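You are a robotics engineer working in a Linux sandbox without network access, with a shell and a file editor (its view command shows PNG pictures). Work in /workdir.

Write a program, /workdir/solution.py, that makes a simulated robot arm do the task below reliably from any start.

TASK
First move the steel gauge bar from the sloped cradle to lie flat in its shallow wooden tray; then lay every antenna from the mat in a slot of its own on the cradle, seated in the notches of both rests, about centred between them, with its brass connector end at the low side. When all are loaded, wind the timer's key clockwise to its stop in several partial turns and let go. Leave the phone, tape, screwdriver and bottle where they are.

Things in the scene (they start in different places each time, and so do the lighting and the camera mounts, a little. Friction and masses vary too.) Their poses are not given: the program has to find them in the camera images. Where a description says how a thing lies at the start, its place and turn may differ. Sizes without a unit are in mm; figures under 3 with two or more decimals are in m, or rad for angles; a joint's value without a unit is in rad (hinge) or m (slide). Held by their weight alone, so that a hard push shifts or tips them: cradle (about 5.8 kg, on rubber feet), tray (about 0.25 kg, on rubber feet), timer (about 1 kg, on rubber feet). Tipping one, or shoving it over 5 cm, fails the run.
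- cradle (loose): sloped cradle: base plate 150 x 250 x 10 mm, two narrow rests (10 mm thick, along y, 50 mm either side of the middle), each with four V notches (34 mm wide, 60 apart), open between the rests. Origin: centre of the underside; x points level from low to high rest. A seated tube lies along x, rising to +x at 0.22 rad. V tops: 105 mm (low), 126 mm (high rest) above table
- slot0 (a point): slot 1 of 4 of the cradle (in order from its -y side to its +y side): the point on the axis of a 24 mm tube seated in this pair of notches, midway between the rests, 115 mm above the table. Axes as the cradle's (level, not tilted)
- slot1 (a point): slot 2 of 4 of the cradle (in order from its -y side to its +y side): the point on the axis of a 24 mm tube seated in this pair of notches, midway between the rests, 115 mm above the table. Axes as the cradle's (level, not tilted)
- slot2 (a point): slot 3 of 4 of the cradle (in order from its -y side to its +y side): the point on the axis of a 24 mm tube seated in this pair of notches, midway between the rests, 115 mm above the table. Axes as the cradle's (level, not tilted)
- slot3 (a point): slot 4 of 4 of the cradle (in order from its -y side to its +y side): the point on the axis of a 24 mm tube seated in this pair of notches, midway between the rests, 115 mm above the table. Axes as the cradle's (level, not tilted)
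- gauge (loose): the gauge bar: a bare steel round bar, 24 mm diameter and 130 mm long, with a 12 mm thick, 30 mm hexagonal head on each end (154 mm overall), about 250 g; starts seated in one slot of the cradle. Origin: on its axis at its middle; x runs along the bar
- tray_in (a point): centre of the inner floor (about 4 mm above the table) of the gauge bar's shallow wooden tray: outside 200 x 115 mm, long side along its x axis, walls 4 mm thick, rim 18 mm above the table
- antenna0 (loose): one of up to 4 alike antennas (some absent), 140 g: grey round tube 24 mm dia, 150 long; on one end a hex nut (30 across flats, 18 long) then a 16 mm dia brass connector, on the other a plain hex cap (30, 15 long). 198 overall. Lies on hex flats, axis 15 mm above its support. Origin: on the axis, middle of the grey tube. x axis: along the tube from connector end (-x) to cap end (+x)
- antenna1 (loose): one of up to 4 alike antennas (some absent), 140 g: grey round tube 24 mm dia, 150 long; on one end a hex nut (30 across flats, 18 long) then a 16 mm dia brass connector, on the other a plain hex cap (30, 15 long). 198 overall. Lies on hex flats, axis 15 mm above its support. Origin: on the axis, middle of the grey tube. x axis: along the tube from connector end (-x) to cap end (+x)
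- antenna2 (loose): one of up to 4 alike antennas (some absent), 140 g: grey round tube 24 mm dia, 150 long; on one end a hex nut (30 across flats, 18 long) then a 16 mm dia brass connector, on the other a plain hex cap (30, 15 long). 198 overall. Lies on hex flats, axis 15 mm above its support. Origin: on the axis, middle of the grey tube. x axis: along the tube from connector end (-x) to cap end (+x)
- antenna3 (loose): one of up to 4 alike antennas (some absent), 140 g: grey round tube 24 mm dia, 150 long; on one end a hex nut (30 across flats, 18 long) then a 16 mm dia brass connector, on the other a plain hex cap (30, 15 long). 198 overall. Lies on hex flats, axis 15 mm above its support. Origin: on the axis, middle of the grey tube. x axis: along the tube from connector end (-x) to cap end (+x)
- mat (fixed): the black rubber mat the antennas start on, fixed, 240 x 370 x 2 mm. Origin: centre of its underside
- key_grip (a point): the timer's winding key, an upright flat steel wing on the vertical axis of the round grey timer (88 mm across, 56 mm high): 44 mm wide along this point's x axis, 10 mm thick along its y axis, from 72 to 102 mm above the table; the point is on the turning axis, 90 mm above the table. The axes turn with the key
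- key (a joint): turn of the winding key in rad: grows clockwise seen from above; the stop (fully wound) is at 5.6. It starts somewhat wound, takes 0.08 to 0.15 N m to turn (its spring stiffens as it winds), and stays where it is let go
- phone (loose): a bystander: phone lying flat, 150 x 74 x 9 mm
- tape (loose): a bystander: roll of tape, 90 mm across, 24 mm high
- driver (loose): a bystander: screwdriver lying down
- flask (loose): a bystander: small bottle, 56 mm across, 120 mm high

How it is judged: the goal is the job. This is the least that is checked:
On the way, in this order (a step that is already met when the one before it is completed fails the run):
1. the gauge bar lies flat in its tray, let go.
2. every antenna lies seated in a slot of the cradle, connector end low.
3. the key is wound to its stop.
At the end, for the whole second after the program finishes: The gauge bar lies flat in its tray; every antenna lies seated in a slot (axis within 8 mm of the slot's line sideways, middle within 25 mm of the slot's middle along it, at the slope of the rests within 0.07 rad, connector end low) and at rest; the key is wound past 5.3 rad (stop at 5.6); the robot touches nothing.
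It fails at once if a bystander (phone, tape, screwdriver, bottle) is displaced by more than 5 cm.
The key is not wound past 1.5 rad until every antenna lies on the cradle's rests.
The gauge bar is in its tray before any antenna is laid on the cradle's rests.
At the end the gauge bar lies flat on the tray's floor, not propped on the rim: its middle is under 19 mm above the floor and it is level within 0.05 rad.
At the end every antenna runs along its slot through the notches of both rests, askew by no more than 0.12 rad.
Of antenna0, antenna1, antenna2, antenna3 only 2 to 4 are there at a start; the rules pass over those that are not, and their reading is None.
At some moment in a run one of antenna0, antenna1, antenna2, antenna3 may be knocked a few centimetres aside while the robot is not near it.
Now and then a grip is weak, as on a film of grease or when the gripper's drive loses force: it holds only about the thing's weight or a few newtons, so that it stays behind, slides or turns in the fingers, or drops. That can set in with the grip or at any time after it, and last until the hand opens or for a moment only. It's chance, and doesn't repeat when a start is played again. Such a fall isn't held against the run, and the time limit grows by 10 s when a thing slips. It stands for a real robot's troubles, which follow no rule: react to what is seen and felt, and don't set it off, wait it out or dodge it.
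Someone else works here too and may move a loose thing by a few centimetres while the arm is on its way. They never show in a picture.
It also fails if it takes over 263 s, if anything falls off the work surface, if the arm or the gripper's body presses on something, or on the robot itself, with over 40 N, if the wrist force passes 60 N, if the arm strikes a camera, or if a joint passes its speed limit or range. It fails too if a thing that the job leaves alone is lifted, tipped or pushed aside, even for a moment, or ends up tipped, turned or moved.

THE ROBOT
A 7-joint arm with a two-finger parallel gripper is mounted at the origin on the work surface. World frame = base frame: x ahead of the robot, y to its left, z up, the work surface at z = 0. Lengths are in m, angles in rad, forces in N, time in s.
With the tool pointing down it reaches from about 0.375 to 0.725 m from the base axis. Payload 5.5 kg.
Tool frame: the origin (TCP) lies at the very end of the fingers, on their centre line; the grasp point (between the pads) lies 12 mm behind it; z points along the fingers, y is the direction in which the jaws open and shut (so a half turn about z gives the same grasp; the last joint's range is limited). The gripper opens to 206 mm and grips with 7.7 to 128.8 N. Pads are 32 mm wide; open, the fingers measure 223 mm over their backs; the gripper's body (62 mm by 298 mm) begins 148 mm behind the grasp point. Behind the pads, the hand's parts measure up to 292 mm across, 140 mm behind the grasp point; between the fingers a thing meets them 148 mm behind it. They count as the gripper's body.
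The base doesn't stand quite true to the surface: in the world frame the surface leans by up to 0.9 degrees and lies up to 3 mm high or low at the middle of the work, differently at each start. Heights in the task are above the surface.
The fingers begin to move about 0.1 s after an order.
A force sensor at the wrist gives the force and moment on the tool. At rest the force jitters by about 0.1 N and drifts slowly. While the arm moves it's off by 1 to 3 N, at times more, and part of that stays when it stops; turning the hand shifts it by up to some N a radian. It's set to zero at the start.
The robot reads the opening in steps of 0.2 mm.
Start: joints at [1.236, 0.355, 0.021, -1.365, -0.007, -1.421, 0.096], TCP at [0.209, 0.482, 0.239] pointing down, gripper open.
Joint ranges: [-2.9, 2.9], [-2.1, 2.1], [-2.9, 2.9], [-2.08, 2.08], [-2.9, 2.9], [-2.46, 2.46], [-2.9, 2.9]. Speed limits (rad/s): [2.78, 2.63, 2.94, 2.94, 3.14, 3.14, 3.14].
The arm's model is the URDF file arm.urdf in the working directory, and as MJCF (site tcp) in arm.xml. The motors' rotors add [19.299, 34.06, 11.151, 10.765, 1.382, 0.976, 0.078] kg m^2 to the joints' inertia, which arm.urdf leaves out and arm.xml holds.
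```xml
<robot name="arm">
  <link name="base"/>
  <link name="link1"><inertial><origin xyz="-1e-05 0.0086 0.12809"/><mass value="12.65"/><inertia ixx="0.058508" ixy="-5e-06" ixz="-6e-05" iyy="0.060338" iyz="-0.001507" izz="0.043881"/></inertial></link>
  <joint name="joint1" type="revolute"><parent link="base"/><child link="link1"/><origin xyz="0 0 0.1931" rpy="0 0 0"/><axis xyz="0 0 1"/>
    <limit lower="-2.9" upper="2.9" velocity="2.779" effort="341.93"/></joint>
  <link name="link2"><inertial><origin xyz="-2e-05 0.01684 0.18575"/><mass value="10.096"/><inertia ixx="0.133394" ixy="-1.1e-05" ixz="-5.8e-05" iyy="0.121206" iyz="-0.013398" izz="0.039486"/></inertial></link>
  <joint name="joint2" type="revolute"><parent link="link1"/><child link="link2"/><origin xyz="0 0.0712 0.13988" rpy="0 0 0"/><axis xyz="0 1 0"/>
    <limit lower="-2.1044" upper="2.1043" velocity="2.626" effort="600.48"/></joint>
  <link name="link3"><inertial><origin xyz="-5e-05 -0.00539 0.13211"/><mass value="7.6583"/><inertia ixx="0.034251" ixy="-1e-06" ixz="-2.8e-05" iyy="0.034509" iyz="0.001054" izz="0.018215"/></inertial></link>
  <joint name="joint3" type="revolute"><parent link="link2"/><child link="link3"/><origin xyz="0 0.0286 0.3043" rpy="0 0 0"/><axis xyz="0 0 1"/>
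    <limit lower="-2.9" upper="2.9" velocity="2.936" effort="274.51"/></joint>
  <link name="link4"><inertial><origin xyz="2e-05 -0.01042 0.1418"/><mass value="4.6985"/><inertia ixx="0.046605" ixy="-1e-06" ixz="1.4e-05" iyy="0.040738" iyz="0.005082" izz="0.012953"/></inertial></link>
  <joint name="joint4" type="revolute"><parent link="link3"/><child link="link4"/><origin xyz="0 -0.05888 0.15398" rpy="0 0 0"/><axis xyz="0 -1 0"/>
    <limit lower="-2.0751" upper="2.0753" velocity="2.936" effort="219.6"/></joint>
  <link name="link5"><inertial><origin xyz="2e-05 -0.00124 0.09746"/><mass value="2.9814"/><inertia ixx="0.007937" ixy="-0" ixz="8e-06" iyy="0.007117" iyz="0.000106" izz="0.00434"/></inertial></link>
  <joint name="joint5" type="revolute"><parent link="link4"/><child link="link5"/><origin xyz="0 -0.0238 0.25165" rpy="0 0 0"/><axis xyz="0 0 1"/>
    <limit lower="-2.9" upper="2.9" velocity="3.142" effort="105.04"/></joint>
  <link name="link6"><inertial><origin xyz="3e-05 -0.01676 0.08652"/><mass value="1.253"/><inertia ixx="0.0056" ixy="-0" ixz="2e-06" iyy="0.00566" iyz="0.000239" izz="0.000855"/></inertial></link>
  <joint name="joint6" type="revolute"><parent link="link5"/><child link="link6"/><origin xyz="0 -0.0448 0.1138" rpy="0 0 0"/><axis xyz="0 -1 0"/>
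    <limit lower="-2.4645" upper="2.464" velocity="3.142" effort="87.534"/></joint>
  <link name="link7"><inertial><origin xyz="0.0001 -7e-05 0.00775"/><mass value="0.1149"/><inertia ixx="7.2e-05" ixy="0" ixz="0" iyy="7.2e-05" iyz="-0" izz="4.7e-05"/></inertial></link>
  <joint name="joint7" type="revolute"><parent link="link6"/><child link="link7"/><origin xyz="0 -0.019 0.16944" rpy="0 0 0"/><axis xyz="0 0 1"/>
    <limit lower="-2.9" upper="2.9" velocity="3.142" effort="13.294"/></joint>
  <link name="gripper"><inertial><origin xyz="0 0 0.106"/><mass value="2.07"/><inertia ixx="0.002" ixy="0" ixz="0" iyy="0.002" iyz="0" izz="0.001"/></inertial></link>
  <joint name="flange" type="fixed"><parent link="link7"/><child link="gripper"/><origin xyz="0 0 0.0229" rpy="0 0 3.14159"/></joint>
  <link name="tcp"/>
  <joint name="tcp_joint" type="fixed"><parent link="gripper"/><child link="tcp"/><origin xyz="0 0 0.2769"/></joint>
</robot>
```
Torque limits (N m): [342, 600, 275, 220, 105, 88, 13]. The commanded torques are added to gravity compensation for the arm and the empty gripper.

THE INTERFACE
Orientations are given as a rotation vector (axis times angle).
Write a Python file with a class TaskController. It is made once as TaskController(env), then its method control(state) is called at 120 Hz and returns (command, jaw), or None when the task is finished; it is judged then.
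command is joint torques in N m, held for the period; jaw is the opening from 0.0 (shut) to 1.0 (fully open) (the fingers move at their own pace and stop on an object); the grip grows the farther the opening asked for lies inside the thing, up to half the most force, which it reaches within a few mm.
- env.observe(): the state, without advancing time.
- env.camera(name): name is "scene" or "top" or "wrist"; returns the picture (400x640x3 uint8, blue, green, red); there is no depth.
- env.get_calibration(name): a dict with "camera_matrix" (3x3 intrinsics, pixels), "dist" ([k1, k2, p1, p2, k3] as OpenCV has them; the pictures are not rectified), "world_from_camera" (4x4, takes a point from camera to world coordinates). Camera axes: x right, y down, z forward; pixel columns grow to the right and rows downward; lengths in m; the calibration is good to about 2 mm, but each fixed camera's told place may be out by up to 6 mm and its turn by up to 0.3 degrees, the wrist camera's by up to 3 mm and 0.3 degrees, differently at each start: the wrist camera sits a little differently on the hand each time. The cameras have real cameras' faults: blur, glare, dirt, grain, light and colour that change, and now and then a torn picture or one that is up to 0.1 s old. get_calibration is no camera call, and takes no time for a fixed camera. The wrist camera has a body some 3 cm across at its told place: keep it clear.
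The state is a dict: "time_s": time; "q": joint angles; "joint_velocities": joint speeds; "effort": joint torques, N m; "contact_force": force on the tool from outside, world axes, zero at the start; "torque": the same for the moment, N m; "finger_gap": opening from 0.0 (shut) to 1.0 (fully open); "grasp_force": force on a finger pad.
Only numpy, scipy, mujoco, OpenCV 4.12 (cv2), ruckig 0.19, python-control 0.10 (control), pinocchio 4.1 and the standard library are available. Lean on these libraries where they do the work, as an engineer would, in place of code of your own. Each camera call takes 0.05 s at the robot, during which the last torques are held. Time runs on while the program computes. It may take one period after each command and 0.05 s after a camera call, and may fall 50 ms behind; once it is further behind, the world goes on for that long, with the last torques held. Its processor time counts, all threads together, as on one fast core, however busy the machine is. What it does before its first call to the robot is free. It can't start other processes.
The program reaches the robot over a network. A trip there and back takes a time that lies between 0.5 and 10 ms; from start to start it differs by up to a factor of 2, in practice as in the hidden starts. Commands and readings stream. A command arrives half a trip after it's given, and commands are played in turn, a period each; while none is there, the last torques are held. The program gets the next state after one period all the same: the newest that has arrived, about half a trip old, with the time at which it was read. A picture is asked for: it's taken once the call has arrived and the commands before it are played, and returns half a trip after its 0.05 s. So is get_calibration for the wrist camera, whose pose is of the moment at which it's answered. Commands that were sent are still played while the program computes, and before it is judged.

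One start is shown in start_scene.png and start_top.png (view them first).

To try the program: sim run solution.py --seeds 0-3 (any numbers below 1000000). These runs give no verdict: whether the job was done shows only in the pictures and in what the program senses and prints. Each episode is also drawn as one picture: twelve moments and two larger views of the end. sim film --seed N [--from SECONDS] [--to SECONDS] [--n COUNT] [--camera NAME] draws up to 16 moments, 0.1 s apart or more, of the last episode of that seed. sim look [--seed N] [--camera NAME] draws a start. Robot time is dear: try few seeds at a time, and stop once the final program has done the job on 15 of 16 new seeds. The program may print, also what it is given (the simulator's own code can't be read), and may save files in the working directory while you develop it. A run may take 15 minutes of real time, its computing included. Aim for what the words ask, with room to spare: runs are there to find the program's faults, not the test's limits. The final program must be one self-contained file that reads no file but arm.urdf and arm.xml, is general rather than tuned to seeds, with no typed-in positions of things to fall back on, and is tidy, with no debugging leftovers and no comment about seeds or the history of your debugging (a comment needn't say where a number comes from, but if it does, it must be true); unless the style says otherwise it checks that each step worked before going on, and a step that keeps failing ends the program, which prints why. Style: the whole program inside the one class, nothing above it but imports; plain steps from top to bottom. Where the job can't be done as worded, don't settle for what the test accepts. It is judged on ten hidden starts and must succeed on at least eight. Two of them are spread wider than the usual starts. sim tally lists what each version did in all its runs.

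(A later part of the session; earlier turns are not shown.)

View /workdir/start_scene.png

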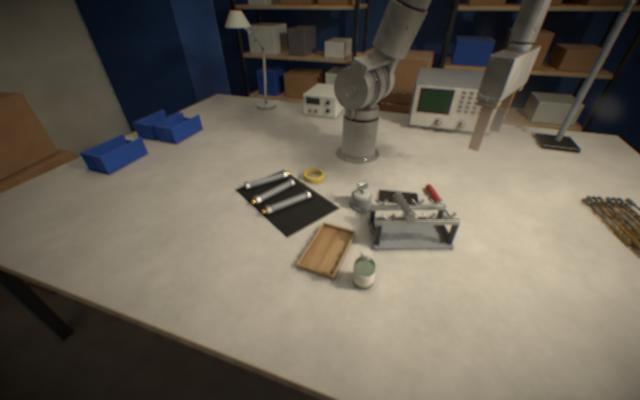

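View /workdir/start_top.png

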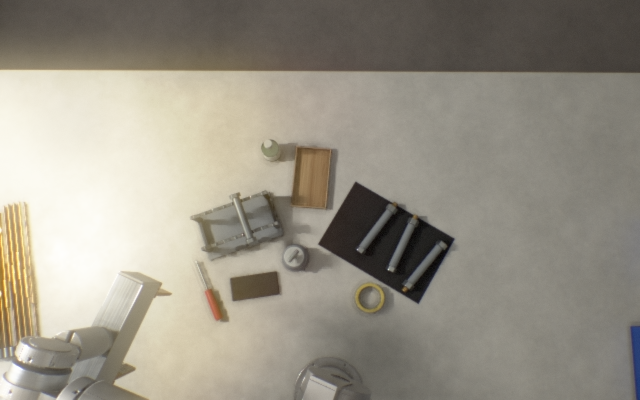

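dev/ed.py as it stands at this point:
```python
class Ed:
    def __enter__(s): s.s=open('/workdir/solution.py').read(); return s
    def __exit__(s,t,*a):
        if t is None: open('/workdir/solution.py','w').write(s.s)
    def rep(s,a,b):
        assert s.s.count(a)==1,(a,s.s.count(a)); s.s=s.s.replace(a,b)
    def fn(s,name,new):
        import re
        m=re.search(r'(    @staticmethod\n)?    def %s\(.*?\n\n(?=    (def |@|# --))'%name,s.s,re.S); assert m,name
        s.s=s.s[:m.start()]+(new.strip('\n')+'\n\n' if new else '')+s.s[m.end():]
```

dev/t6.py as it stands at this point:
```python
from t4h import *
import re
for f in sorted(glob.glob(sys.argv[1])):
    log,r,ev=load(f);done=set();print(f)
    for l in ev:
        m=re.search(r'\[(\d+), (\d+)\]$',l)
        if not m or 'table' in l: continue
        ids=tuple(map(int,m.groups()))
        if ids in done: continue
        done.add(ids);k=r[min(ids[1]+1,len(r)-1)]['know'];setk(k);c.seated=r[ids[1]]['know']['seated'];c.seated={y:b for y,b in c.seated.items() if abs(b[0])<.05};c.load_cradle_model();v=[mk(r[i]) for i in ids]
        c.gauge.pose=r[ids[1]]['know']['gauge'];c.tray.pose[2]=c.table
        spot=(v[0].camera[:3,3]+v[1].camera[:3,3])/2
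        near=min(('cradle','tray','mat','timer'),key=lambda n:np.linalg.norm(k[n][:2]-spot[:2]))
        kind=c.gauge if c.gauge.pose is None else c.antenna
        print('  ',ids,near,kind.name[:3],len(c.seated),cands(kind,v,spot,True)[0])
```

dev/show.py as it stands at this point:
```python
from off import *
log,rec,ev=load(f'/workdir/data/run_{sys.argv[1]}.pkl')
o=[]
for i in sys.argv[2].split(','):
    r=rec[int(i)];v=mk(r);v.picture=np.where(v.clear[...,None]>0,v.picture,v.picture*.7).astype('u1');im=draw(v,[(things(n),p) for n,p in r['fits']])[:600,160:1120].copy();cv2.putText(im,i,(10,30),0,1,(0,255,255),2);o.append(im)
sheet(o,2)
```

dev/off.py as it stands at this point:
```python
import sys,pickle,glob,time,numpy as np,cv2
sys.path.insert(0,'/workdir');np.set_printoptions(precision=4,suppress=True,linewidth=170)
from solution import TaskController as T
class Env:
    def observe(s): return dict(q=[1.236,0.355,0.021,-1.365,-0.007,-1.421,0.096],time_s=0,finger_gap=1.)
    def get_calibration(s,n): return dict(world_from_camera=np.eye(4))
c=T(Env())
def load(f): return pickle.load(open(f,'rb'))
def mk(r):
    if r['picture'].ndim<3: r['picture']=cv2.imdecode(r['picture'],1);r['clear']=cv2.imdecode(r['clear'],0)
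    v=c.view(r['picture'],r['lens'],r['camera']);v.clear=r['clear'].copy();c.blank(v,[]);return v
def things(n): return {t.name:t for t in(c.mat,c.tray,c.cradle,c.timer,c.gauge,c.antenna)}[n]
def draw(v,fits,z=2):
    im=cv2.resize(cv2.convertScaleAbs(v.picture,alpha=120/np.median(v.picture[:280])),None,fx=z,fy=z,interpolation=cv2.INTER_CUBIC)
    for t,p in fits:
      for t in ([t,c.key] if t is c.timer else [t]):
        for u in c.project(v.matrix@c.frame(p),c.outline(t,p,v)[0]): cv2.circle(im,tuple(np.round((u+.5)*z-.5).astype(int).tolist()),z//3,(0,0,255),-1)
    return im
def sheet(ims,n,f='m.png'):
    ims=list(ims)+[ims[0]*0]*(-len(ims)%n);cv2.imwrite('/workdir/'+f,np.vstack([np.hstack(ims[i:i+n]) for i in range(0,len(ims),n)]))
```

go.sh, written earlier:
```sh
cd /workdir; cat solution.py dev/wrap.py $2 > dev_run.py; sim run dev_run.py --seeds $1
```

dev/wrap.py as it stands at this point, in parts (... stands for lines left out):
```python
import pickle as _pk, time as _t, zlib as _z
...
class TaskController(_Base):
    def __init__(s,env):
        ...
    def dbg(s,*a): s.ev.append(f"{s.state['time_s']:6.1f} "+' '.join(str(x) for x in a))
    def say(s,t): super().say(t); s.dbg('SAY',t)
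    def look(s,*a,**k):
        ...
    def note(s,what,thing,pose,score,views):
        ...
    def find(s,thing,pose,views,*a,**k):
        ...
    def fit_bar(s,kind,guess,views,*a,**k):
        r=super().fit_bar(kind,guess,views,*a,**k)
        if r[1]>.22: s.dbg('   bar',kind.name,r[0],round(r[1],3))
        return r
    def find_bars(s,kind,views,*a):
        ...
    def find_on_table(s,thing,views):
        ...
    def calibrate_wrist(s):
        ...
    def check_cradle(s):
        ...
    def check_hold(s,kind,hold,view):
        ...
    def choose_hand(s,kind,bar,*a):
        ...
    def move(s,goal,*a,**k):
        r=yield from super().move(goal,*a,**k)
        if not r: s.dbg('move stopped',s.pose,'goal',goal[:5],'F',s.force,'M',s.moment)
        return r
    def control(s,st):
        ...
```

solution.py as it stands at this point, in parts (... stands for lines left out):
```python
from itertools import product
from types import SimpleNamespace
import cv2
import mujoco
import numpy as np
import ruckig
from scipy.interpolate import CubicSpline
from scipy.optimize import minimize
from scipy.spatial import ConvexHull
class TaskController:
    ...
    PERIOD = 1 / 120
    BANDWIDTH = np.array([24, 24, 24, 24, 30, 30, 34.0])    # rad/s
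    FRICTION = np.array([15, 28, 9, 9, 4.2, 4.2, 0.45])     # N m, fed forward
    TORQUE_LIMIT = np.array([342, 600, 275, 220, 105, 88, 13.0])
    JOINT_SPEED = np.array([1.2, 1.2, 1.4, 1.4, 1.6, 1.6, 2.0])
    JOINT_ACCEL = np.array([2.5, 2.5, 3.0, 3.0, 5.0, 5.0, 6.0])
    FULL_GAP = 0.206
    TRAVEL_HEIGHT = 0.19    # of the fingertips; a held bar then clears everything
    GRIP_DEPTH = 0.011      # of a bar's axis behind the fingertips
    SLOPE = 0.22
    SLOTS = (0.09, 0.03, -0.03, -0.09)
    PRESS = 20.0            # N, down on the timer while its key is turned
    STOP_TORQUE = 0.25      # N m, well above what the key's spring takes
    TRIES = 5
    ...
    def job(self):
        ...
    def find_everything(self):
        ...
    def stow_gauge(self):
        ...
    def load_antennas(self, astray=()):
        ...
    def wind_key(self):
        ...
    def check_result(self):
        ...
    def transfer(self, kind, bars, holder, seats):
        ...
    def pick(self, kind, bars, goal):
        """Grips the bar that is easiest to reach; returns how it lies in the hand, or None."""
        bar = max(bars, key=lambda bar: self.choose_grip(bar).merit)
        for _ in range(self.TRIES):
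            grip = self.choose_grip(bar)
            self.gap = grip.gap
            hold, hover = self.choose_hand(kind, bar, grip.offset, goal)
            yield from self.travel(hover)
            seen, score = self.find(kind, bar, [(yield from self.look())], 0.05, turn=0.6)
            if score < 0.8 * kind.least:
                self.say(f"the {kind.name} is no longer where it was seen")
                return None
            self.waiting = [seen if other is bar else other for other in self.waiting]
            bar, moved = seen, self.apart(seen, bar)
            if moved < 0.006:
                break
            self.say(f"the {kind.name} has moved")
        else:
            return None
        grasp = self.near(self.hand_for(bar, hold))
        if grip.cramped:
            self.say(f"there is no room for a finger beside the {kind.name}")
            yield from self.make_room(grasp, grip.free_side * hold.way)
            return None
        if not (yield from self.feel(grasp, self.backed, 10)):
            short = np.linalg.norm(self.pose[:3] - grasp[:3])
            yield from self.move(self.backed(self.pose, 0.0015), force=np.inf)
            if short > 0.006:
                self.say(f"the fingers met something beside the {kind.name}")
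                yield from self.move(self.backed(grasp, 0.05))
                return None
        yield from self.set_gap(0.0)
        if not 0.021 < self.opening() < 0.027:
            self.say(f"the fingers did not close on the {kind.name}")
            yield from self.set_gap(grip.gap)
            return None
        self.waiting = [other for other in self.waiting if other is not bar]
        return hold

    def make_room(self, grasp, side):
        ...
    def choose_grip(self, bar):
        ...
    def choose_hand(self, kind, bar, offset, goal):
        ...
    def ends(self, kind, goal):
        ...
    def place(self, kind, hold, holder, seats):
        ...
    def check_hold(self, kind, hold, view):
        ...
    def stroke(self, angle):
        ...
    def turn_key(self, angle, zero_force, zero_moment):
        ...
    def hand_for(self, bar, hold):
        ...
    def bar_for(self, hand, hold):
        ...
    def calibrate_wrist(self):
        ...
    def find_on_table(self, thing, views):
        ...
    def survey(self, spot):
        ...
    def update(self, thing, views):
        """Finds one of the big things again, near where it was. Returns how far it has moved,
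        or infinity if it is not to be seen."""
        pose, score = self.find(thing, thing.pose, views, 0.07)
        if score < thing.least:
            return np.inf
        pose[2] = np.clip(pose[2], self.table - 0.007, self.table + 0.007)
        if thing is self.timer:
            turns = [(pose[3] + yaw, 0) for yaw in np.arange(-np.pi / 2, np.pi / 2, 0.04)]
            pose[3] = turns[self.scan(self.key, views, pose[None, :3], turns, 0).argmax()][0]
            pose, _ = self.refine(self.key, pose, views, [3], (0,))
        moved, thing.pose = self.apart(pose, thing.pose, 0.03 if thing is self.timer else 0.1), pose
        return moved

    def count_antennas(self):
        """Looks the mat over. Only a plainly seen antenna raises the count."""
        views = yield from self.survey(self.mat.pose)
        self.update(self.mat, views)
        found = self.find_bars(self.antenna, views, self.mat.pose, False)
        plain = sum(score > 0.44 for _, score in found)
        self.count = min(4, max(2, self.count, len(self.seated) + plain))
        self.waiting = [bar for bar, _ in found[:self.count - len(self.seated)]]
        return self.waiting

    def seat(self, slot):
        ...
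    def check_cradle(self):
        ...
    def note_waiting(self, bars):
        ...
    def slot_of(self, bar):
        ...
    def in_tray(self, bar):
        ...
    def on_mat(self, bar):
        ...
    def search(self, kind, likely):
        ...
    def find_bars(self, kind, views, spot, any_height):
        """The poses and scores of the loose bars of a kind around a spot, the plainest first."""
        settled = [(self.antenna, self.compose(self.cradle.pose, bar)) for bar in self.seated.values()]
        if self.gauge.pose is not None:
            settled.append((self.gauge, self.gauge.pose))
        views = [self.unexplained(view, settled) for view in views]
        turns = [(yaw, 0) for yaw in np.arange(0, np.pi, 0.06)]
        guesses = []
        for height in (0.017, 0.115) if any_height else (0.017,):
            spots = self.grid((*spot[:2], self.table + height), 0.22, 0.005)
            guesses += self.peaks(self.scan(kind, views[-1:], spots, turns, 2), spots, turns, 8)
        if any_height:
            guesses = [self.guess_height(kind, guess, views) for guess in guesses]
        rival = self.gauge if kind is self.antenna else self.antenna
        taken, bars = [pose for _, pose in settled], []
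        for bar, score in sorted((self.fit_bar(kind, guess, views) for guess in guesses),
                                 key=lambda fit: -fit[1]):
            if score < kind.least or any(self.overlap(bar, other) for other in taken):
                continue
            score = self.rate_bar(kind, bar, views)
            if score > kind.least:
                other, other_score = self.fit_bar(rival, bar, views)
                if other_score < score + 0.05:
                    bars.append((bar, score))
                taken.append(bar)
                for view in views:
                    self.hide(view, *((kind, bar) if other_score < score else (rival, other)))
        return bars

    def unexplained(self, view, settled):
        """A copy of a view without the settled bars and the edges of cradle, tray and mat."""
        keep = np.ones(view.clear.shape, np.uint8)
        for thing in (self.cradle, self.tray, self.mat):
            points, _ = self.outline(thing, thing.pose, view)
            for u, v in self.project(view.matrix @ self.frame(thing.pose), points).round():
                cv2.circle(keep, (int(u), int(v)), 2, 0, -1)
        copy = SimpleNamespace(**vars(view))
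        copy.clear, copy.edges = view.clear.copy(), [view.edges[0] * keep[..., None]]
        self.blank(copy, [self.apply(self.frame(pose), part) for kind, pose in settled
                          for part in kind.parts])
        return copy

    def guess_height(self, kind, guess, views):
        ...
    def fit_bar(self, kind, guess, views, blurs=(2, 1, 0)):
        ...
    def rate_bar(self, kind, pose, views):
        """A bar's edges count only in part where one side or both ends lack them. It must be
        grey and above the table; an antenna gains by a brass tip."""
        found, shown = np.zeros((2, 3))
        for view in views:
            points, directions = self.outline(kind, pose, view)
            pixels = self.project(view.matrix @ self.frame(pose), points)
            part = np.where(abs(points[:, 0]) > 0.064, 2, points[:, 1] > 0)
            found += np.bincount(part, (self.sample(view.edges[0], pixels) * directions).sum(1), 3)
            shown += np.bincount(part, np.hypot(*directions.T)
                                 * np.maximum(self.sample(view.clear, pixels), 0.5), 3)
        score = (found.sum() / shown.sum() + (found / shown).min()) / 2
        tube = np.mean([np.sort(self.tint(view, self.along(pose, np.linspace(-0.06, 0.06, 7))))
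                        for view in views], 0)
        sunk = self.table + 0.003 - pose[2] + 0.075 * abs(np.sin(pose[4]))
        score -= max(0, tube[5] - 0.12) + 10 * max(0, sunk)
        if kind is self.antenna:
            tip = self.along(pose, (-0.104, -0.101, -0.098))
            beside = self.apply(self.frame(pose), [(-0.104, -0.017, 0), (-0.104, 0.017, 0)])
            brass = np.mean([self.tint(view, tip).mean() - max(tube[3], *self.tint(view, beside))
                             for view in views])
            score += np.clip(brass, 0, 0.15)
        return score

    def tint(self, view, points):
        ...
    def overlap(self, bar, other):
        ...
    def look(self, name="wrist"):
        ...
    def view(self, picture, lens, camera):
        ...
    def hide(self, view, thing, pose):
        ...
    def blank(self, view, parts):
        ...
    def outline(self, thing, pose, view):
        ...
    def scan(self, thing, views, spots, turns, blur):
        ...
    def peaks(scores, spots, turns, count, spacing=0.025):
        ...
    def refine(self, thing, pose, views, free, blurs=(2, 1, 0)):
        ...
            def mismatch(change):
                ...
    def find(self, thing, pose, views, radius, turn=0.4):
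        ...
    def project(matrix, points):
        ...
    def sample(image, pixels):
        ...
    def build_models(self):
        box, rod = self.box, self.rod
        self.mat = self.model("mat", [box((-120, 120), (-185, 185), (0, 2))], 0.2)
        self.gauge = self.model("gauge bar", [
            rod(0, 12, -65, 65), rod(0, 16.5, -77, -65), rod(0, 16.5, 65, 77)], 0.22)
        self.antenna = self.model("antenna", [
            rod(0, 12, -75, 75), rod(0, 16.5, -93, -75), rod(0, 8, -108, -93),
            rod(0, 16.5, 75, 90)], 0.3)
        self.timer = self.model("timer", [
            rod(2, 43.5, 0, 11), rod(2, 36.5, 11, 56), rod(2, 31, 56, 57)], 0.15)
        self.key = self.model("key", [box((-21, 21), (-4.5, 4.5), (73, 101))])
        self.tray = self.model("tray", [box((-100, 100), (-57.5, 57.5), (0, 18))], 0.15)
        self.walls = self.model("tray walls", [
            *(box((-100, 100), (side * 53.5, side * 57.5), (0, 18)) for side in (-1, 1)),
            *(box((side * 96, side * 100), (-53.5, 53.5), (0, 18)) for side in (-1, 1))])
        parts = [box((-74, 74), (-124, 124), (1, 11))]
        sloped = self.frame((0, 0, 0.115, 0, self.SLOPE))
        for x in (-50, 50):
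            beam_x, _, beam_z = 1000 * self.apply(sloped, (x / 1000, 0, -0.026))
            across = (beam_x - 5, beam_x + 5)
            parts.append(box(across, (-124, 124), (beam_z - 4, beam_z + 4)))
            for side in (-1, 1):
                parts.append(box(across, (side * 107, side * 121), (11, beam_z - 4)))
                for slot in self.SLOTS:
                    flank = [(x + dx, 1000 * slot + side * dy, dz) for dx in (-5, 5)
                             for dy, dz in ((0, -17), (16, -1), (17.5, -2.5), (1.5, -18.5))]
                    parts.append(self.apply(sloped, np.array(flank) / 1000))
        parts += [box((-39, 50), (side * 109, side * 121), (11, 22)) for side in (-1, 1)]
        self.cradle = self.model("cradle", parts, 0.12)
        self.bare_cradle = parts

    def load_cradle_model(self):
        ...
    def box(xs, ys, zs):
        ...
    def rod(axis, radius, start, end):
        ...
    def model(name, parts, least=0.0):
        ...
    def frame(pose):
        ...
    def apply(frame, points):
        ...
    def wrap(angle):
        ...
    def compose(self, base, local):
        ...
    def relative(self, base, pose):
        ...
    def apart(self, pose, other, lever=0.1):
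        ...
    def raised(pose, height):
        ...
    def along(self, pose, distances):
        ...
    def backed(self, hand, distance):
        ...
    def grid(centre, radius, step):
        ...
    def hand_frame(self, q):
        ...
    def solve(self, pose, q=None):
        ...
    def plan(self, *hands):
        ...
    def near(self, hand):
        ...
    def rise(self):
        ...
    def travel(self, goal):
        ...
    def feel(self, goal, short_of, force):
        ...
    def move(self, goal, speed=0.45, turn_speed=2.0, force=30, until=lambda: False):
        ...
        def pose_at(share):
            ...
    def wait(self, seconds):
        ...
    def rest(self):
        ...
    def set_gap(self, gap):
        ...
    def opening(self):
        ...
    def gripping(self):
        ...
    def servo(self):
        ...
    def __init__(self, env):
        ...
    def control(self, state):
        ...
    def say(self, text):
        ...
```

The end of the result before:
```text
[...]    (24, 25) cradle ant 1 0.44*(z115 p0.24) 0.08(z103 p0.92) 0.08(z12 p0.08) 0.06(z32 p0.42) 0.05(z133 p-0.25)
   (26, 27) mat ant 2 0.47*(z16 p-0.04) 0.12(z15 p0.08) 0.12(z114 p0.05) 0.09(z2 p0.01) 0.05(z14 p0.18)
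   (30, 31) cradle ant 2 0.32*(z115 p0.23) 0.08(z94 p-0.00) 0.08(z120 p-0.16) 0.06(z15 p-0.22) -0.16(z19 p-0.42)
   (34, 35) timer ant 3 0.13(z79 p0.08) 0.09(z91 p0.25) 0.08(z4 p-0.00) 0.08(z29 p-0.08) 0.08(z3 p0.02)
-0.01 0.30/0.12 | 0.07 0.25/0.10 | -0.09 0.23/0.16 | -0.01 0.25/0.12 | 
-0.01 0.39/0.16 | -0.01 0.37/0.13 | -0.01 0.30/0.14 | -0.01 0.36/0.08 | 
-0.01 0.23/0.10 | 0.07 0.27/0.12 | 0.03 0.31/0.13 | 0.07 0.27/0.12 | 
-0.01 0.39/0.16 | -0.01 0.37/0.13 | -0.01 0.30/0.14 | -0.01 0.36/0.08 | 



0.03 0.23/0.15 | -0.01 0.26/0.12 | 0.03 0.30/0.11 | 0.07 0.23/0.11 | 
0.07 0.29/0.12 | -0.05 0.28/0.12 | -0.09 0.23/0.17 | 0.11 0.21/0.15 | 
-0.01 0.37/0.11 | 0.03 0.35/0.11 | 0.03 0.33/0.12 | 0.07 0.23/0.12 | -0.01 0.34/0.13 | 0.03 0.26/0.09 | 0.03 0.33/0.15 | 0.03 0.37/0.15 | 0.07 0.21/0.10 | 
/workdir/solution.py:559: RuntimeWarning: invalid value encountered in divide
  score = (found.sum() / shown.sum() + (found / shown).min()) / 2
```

```bash
cd /workdir/dev; python - <<'E'
from ed import Ed
with Ed() as e:
    i=e.s.index("        keep = np.ones(view.clear");j=e.s.index("        self.blank(copy",i)
    e.s=e.s[:i]+'''        known = np.zeros_like(view.edges[0])
        for thing in (self.cradle, self.tray, self.mat):
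            points, directions = self.outline(thing, thing.pose, view)
            pixels = self.project(view.matrix @ self.frame(thing.pose), points).round()
            for (u, v), direction in zip(pixels, directions):
                cv2.circle(known, (int(u), int(v)), 2, (direction / np.hypot(*direction)).tolist(), -1)
        keep = (known * view.edges[0]).sum(2) <= 0.7 * np.linalg.norm(view.edges[0], axis=2)
        copy = SimpleNamespace(**vars(view))
        copy.clear, copy.edges = view.clear.copy(), [view.edges[0] * keep[..., None]]
'''+e.s[j:]
    e.rep("found, shown = np.zeros((2, 3))","found, shown = np.zeros(3), np.full(3, 1e-3)")
    e.rep('''            guesses = [self.guess_height(kind, guess, views) for guess in guesses]
''','''            guesses = [self.guess_height(kind, guess, views) for guess in guesses]
            guesses += [self.compose(self.cradle.pose, self.seat(slot))
                        for slot in self.SLOTS if slot not in self.seated]
''')
    e.rep("pose, _ = self.refine(self.key, pose, views, [3], (0,))","pose[3] = self.refine(self.key, pose, views, [0, 1, 3], (0,))[0][3]")
E
cd ..; (python dev/t6.py 'data/old/run_4d*' >o1 & python dev/t6.py 'data/old/run_2d*' >o2 & python dev/t6.py 'data/old/b_run_44*' >o3 & python dev/t6.py 'data/old/run_[079][3df]*' >o4; wait; cat o1 o2 o3 o4 | grep -v "mat ant" | cut -c1-95; rm o?); python dev/show.py 4d77c161 4,5
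```

View /workdir/m.png

```text
data/old/run_4d77c161.pkl
   (4, 5) cradle gau 0 0.29*(z115 p0.21) 0.11(z75 p0.14) 0.10(z70 p0.11) 0.09(z72 p-0.83) 0.06(
   (8, 9) tray gau 0 0.31*(z18 p-0.01) 0.12(z114 p0.27) 0.07(z34 p0.42) 0.07(z33 p-0.27) 0.06(z
   (15, 16) cradle ant 0 0.39*(z115 p0.22) 0.10(z70 p-0.97) 0.08(z42 p-0.00) 0.03(z143 p-0.23) 
   (22, 23) cradle ant 1 0.32*(z112 p0.24) 0.06(z88 p0.69) 0.04(z97 p0.16) 0.03(z117 p0.28) -0.
   (24, 25) cradle ant 1 0.29(z112 p0.24) 0.05(z102 p-0.10) 0.04(z148 p-0.40) 0.04(z20 p-0.14) 
   (26, 27) tray ant 1 0.24(z110 p0.21) 0.13(z79 p-0.05) 0.08(z22 p0.25) 0.05(z0 p0.02) 0.04(z1
   (36, 37) cradle ant 1 0.17(z123 p0.36) 0.16(z129 p0.25) 0.05(z139 p-0.01) 0.02(z126 p-0.05) 
   (38, 39) cradle ant 1 0.20(z122 p0.33) 0.06(z112 p0.50) 0.05(z136 p-0.13) 0.03(z98 p0.21)
   (40, 41) tray ant 1 0.21(z111 p0.21) 0.13(z79 p-0.03) 0.09(z63 p0.57) 0.08(z12 p0.06) 0.07(z
data/old/run_2d990c87.pkl
   (4, 5) cradle gau 0 0.29*(z115 p0.21) 0.10(z90 p0.13) 0.06(z121 p0.06) 0.05(z120 p0.05) 0.03
   (8, 9) tray gau 0 0.30*(z27 p-0.08) 0.24(z17 p0.00) 0.21(z18 p0.01) 0.15(z49 p0.33) 0.12(z79
   (13, 14) tray gau 0 0.32*(z19 p0.04) 0.24(z17 p0.02) 0.24(z16 p-0.03) 0.13(z71 p0.49) 0.13(z
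   (19, 20) cradle ant 0 0.39*(z108 p0.20) 0.05(z137 p-0.15) 0.04(z115 p0.37) 0.03(z14 p-0.03) 
   (21, 22) cradle ant 0 0.35*(z110 p0.22) 0.07(z11 p0.11) 0.04(z123 p-0.34) 0.03(z133 p-0.20) 
   (26, 27) cradle ant 0 0.44*(z113 p0.20) 0.06(z115 p0.54) 0.04(z128 p-0.09) 0.03(z111 p-0.43)
   (33, 34) cradle ant 1 0.41*(z114 p0.21) 0.09(z95 p0.38) 0.06(z127 p0.57) 0.05(z131 p-0.21) 0
   (43, 44) cradle ant 2 0.30(z115 p0.20) 0.08(z116 p0.90) 0.05(z89 p-0.09) 0.03(z36 p0.26) 0.0
   (50, 51) cradle ant 3 0.25(z114 p0.20) 0.14(z34 p-0.21) 0.07(z80 p-0.36) 0.07(z11 p0.06) 0.0
   (54, 55) timer ant 4 0.11(z51 p0.56) 0.08(z51 p0.59) 0.08(z9 p-0.08) 0.06(z84 p0.59) -0.04(z
   (60, 61) tray gau 4 0.35*(z19 p-0.04) 0.14(z135 p-0.09) 0.12(z78 p0.02) 0.10(z116 p-1.41) 0.
   (62, 63) cradle ant 4 0.06(z71 p0.08) 0.04(z98 p-0.19) 0.02(z42 p0.21) 0.02(z133 p0.75) -0.0
data/old/b_run_44094f07.pkl
   (4, 5) cradle gau 0 0.31*(z114 p0.22) 0.13(z24 p0.11) 0.12(z14 p-0.08) 0.08(z121 p0.07) 0.07
   (9, 10) tray gau 0 0.32*(z19 p0.04) 0.25(z12 p0.00) 0.09(z128 p0.16) 0.08(z56 p0.23) 0.08(z7
   (16, 17) cradle ant 0 0.43*(z114 p0.21) 0.12(z36 p0.35) 0.07(z25 p0.16) 0.04(z104 p0.49) 0.0
   (23, 24) cradle ant 1 0.47*(z115 p0.23) 0.07(z26 p-0.35) 0.06(z11 p-0.05) 0.05(z105 p0.09) 0
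   (35, 36) cradle ant 2 0.35*(z114 p0.22) 0.08(z16 p0.01) 0.06(z128 p-0.06) 0.06(z83 p-0.36) -
   (42, 43) cradle ant 3 0.25(z113 p0.21) 0.13(z35 p0.23) 0.09(z153 p-0.71) 0.07(z15 p-0.00) 0.
   (46, 47) timer ant 4 0.09(z69 p0.73) 0.08(z68 p-0.90) 0.08(z54 p0.72) 0.07(z21 p0.07) 0.07(z
   (52, 53) tray gau 4 0.34*(z18 p-0.01) 0.07(z149 p-0.01) 0.07(z37 p-0.26) 0.04(z75 p0.15) 0.0
   (54, 55) cradle ant 4 0.07(z13 p-0.02) 0.06(z74 p0.71) 0.06(z82 p0.15) 0.06(z98 p0.08) 0.03(
data/old/run_03b6e87f.pkl
   (4, 5) cradle gau 0 0.35*(z115 p0.21) 0.13(z115 p-0.39) 0.12(z24 p0.14) 0.12(z73 p-0.29) 0.0
   (9, 10) tray gau 0 0.31*(z21 p0.07) 0.23(z18 p-0.01) 0.21(z18 p0.01) 0.15(z93 p-0.23) 0.09(z
   (15, 16) cradle ant 0 0.39*(z115 p0.20) 0.21(z40 p0.47) 0.13(z65 p0.60) 0.12(z69 p0.59) 0.07
   (21, 22) cradle ant 0 0.47*(z116 p0.21) 0.39*(z115 p0.20) 0.16(z50 p0.42) 0.11(z59 p0.85) 0.
   (23, 24) cradle ant 0 0.40*(z116 p0.21) 0.38*(z116 p0.21) 0.19(z61 p-0.19) 0.09(z41 p0.51) 0
   (25, 26) tray ant 0 0.51*(z18 p0.01) 0.44*(z115 p0.20) 0.41*(z116 p0.19) 0.13(z64 p0.39) 0.1
   (29, 30) cradle ant 0 0.50*(z116 p0.21) 0.42*(z116 p0.20) 0.40*(z115 p0.20) 0.14(z68 p-0.24)
   (31, 32) cradle ant 0 0.47*(z116 p0.21) 0.38*(z115 p0.21) 0.37*(z116 p0.20) 0.23(z66 p0.05) 
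data/old/run_7da1e480.pkl
   (4, 5) timer gau 0 0.27*(z13 p-0.02) 0.25(z13 p-0.03) 0.21(z113 p0.21) 0.14(z91 p0.27) 0.12(
data/old/run_9f11e4d4.pkl
   (4, 5) cradle gau 0 0.28*(z114 p0.20) 0.10(z112 p0.21) 0.09(z87 p-0.12) 0.08(z78 p-0.70) 0.0
   (7, 8) tray gau 0 0.35*(z17 p0.01) 0.11(z3 p0.01) 0.08(z129 p0.06) 0.08(z25 p0.30) 0.07(z89 
   (13, 14) cradle ant 0 0.35*(z114 p0.21) 0.09(z71 p0.76) 0.07(z91 p0.57) 0.04(z70 p0.01) 0.03
   (19, 20) cradle ant 1 0.44*(z115 p0.21) 0.11(z130 p0.75) 0.06(z41 p0.54) 0.05(z91 p0.29) 0.0
   (24, 25) cradle ant 2 0.07(z4 p-0.00) 0.07(z67 p0.69) 0.05(z86 p0.15) 0.04(z42 p0.55) 0.02(z
   (30, 31) cradle ant 2 0.35*(z115 p0.22) 0.10(z91 p0.62) 0.03(z89 p-0.17) 0.00(z27 p0.12) -0.
   (34, 35) timer ant 3 0.25(z18 p-0.04) 0.22(z19 p0.02) 0.09(z62 p0.58) 0.07(z46 p-0.34) 0.06(
   (40, 41) tray gau 3 0.36*(z18 p0.01) 0.09(z33 p0.19) 0.03(z27 p-0.16) 0.01(z137 p0.13) -0.01
   (42, 43) cradle ant 3 0.08(z44 p-0.64) 0.07(z61 p-0.03) 0.05(z108 p0.20) 0.03(z43 p0.46) 0.0
```

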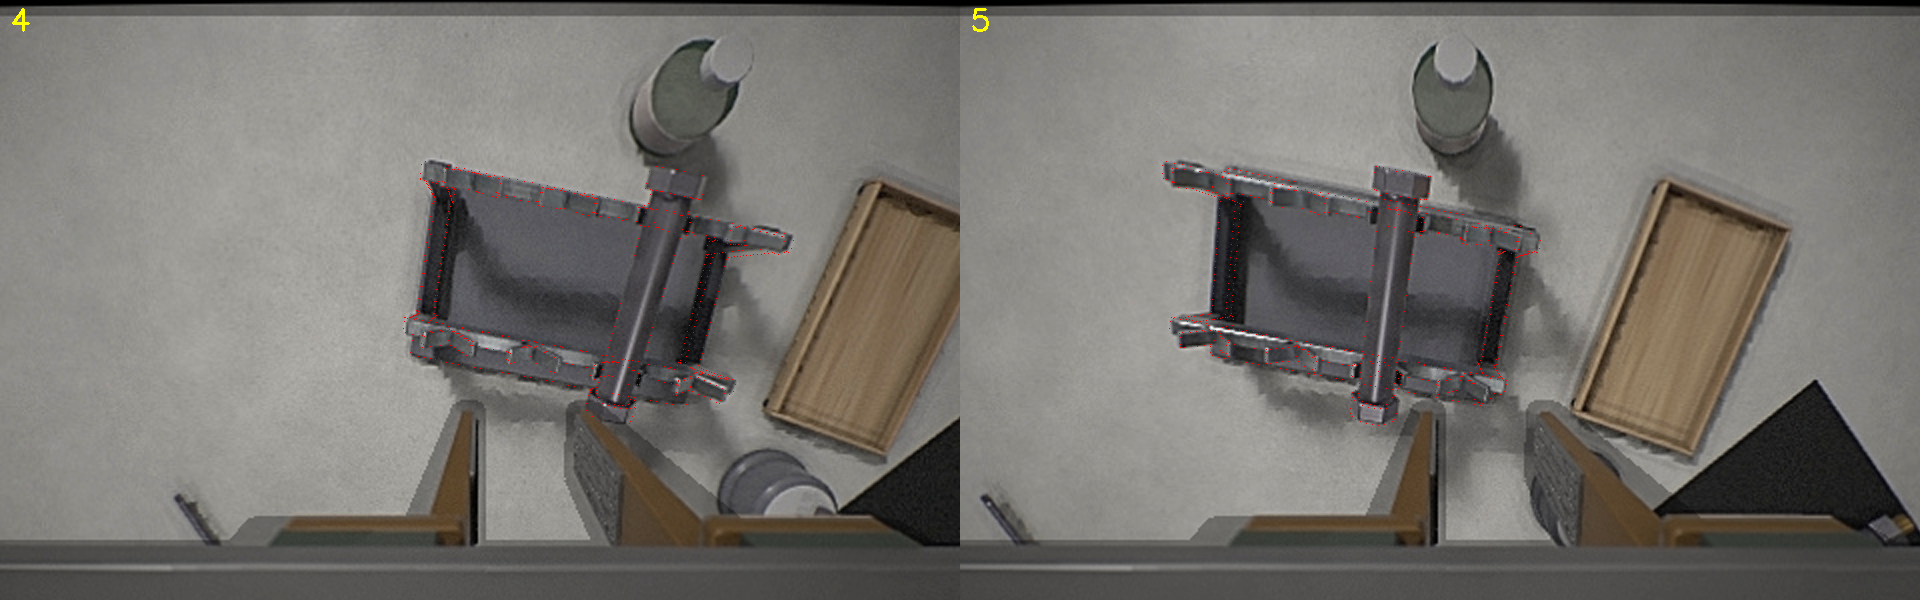

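```bash
cd /workdir/dev; python - <<'E'
from ed import Ed
with Ed() as e:
    e.rep("rod(0, 16.5, 65, 77)], 0.22)","rod(0, 16.5, 65, 77)], 0.18)")
    e.rep("rod(0, 16.5, 75, 90)], 0.3)","rod(0, 16.5, 75, 90)], 0.24)")
    e.rep("score > 0.44","score > 0.33")
    e.rep("score < 0.8 * kind.least","score < kind.least")
E
cd ..; sed -i 's/if r\[1\]>.22:/if r[1]>.14:/' dev/wrap.py; rm data/run_*; time sh dev/go.sh 8-15 | grep -v "antennas are seated\|drawn"
```

```text
seed 8: ran (146.99 s, 10.73 s of it while the program computed)
  peaks (forces smoothed over 0.04 s; joint_speed as a share of its limit): {'wrist_N': 28.92, 'joint_speed': 0.64}; upsets: ['antenna2 knocked at 15.1 s', 'tray was moved 16 mm at 20.3 s']
  printed:
    tag 1c0dd75d
      32.3 s  the gauge bar lies in its tray
     113.1 s  the key has turned 1.90 rad
     122.0 s  the key has turned 3.80 rad
     131.4 s  the key has turned 5.10 rad, to its stop
     137.2 s  the key has turned 5.18 rad, to its stop
     140.6 s  the gauge bar lies in its tray
     145.1 s  done
seed 9: ran (152.6 s, 10.99 s of it while the program computed)
  peaks (forces smoothed over 0.04 s; joint_speed as a share of its limit): {'wrist_N': 28.54, 'joint_speed': 0.64}; upsets: ['tray was moved 22 mm at 19.6 s', 'antenna3 knocked at 37.9 s']
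  printed:
    tag 42895ed3
      30.4 s  the gauge bar lies in its tray
     117.3 s  the key has turned 1.90 rad
     127.8 s  the key has turned 3.80 rad
     137.5 s  the key has turned 5.21 rad, to its stop
     143.2 s  the key has turned 5.24 rad, to its stop
     146.4 s  the gauge bar lies in its tray
     150.7 s  done
seed 10: ran (150.44 s, 11.11 s of it while the program computed)
  peaks (forces smoothed over 0.04 s; joint_speed as a share of its limit): {'wrist_N': 32.93, 'joint_speed': 0.64}; upsets: ['antenna1 knocked at 15.7 s']
  printed:
    tag 72815fcd
      29.5 s  the gauge bar lies in its tray
     114.3 s  the key has turned 1.90 rad
     124.9 s  the key has turned 3.80 rad
     134.9 s  the key has turned 5.18 rad, to its stop
     140.6 s  the key has turned 5.24 rad, to its stop
     144.3 s  the gauge bar lies in its tray
     148.5 s  done
seed 11: ran (168.88 s, 12.33 s of it while the program computed)
  peaks (forces smoothed over 0.04 s; joint_speed as a share of its limit): {'wrist_N': 27.45, 'joint_speed': 0.64}; upsets: ['antenna2 knocked at 22.5 s']
  printed:
    tag 10f138d9
      29.6 s  the gauge bar lies in its tray
     134.4 s  the key has turned 1.90 rad
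     143.4 s  the key has turned 3.80 rad
     153.7 s  the key has turned 5.56 rad, to its stop
     159.3 s  the key has turned 5.58 rad, to its stop
     162.7 s  the gauge bar lies in its tray
     166.9 s  done
seed 12: ran (147.84 s, 10.93 s of it while the program computed)
  peaks (forces smoothed over 0.04 s; joint_speed as a share of its limit): {'wrist_N': 37.39, 'joint_speed': 0.64}; upsets: ['antenna1 knocked at 14.6 s']
  printed:
    tag 31cd04a4
      28.8 s  the gauge bar lies in its tray
     112.0 s  the key has turned 1.90 rad
     122.8 s  the key has turned 3.80 rad
     132.6 s  the key has turned 5.34 rad, to its stop
     138.3 s  the key has turned 5.36 rad, to its stop
     141.8 s  the gauge bar lies in its tray
     146.0 s  done
seed 13: ran (129.36 s, 9.71 s of it while the program computed)
  peaks (forces smoothed over 0.04 s; joint_speed as a share of its limit): {'wrist_N': 32.87, 'joint_speed': 0.64}; upsets: ['tray was moved 32 mm at 4.8 s', 'antenna1 knocked at 46.8 s']
  printed:
    tag f7234099
      31.0 s  the gauge bar lies in its tray
      94.4 s  the key has turned 1.90 rad
     105.2 s  the key has turned 3.80 rad
     114.8 s  the key has turned 5.30 rad, to its stop
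     120.3 s  the key has turned 5.34 rad, to its stop
     123.6 s  the gauge bar lies in its tray
     127.5 s  done
seed 14: ran (150.37 s, 11.43 s of it while the program computed)
  peaks (forces smoothed over 0.04 s; joint_speed as a share of its limit): {'wrist_N': 39.47, 'joint_speed': 0.64}; upsets: ['antenna3 knocked at 62.0 s']
  printed:
    tag 1c649fa9
      28.4 s  the gauge bar lies in its tray
      39.0 s  the antenna slipped out of the hand
     114.2 s  the key has turned 1.90 rad
     124.9 s  the key has turned 3.80 rad
     135.3 s  the key has turned 5.58 rad, to its stop
     141.1 s  the key has turned 5.61 rad, to its stop
     144.4 s  the gauge bar lies in its tray
     148.5 s  done
seed 15: ran (124.51 s, 9.66 s of it while the program computed)
  peaks (forces smoothed over 0.04 s; joint_speed as a share of its limit): {'wrist_N': 28.41, 'joint_speed': 0.64}; upsets: ['antenna1 knocked at 32.9 s']
  printed:
    tag 867ba449
      29.7 s  the gauge bar lies in its tray
      88.7 s  the key has turned 1.90 rad
      99.2 s  the key has turned 3.80 rad
     109.2 s  the key has turned 5.40 rad, to its stop
     114.8 s  the key has turned 5.43 rad, to its stop
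     118.4 s  the gauge bar lies in its tray
     122.7 s  done
8 run

real	6m24.721s
user	0m0.030s
sys	0m0.006s
```

```bash
cd /workdir; cat > dev/ends.py <<'E'
import cv2,glob,sys,os,numpy as np
o=[]
for s in range(int(sys.argv[1]),int(sys.argv[2])+1):
    f=max(glob.glob(f'/workdir/pics/film_*_{s}.png'),key=os.path.getmtime);im=cv2.imread(f)
    a=im[675:1010,:600].copy();cv2.putText(a,str(s),(10,50),0,1,(0,0,255),2)
    o.append(np.hstack([a,cv2.resize(im[450:675,900:1200][60:200,50:250],(400,335),interpolation=cv2.INTER_CUBIC)]))
o+=[o[0]*0]*(len(o)%2);cv2.imwrite('/workdir/m.png',np.vstack([np.hstack(o[i:i+2]) for i in range(0,len(o),2)]))
E
python dev/ends.py 8 15; cat > dev/stat.py <<'E'
from off import *
import re
for f in sorted(glob.glob('data/run_*.pkl')):
    L,r,ev=load(f);g=lambda k:[float(re.search(r'\] (-?[\d.]+)',l).group(1)) for l in ev if k in l]
    se=[np.array(l.split('[')[1][:-1].split(),float) for l in ev if ' seated [' in l];se=np.array(se or [np.zeros(5)])
    cr=g('find cradle');an=g('bars antenna') or [0]
    t0=[float(l.split()[0]) for l in ev if 'find timer' in l];K=L[(L[:,0]>t0[0])&(L[:,29]>20)&(L[:,28]<.012)] if t0 else L[:1]
    tm=np.array([l.split('[')[1].split(']')[0].split() for l in ev if 'find timer' in l] or [[0]*5],float)
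    print(f[9:17],'n',len(an),'cr %.2f'%min(cr[0],cr[2],*cr[4:]),'ant %.2f'%min(an),'gau',g('bars gauge')[:3],'tim %.2f'%min(g('find timer') or [0]),'tray %.2f'%min(g('find tray')),'x %.1f y %.1f z %.1f..%.1f yaw %.3f p %.2f..%.2f'%(1e3*abs(se[:,0]).max(),1e3*abs((se[:,1]%.06)-.03).max(),1e3*se[:,2].min(),1e3*se[:,2].max(),abs(se[:,3]).max(),se[:,4].min(),se[:,4].max()),'Mz %.2f'%K[:,27].max(),'timer moved %.1f'%(1e3*np.ptp(tm[:,:2],axis=0).max()),'qmarg %.2f'%(c.arm.jnt_range[:,1]-abs(L[:,8:15])).min())
E
python dev/stat.py; grep -h "move stopped" data/run_*.txt | awk '{print $1}' | wc -l; grep -h SAY data/run_*.txt | cut -d' ' -f3- | grep -v "seated\|turned\|done\|in its tray"
```

View /workdir/m.png

```text
10f138d9 n 10 cr 0.15 ant 0.44 gau [0.28, 0.32, 0.198] tim 0.32 tray 0.61 x 1.0 y 2.2 z 112.3..116.6 yaw 0.004 p 0.21..0.23 Mz 0.41 timer moved 1.2 qmarg 0.19
1c0dd75d n 5 cr 0.19 ant 0.34 gau [0.271, 0.362, 0.337] tim 0.33 tray 0.47 x 1.1 y 1.4 z 112.9..115.5 yaw 0.005 p 0.21..0.22 Mz 0.46 timer moved 1.5 qmarg 0.20
1c649fa9 n 5 cr 0.17 ant 0.49 gau [0.299, 0.361, 0.352] tim 0.34 tray 0.58 x 1.8 y 1.7 z 112.5..113.7 yaw 0.004 p 0.22..0.23 Mz 0.36 timer moved 1.6 qmarg 0.27
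31cd04a4 n 6 cr 0.17 ant 0.47 gau [0.296, 0.343, 0.353] tim 0.29 tray 0.63 x 2.2 y 1.6 z 113.6..115.7 yaw 0.005 p 0.22..0.24 Mz 0.43 timer moved 1.9 qmarg 0.22
42895ed3 n 6 cr 0.18 ant 0.39 gau [0.326, 0.352, 0.186] tim 0.28 tray 0.50 x 1.0 y 0.8 z 114.0..115.7 yaw 0.005 p 0.21..0.22 Mz 0.42 timer moved 0.6 qmarg 0.19
72815fcd n 6 cr 0.17 ant 0.51 gau [0.289, 0.329, 0.322] tim 0.34 tray 0.48 x 4.4 y 1.0 z 113.3..114.9 yaw 0.004 p 0.20..0.22 Mz 0.36 timer moved 2.5 qmarg 0.16
867ba449 n 3 cr 0.19 ant 0.26 gau [0.289, 0.354, 0.352] tim 0.37 tray 0.51 x 0.4 y 1.9 z 111.3..112.0 yaw 0.004 p 0.21..0.22 Mz 0.41 timer moved 2.3 qmarg 0.24
f7234099 n 3 cr 0.18 ant 0.46 gau [0.293, 0.283, 0.26] tim 0.34 tray 0.54 x 0.1 y 1.0 z 110.7..112.5 yaw 0.003 p 0.21..0.22 Mz 0.38 timer moved 1.1 qmarg 0.16
30
39.0 SAY the antenna slipped out of the hand
```

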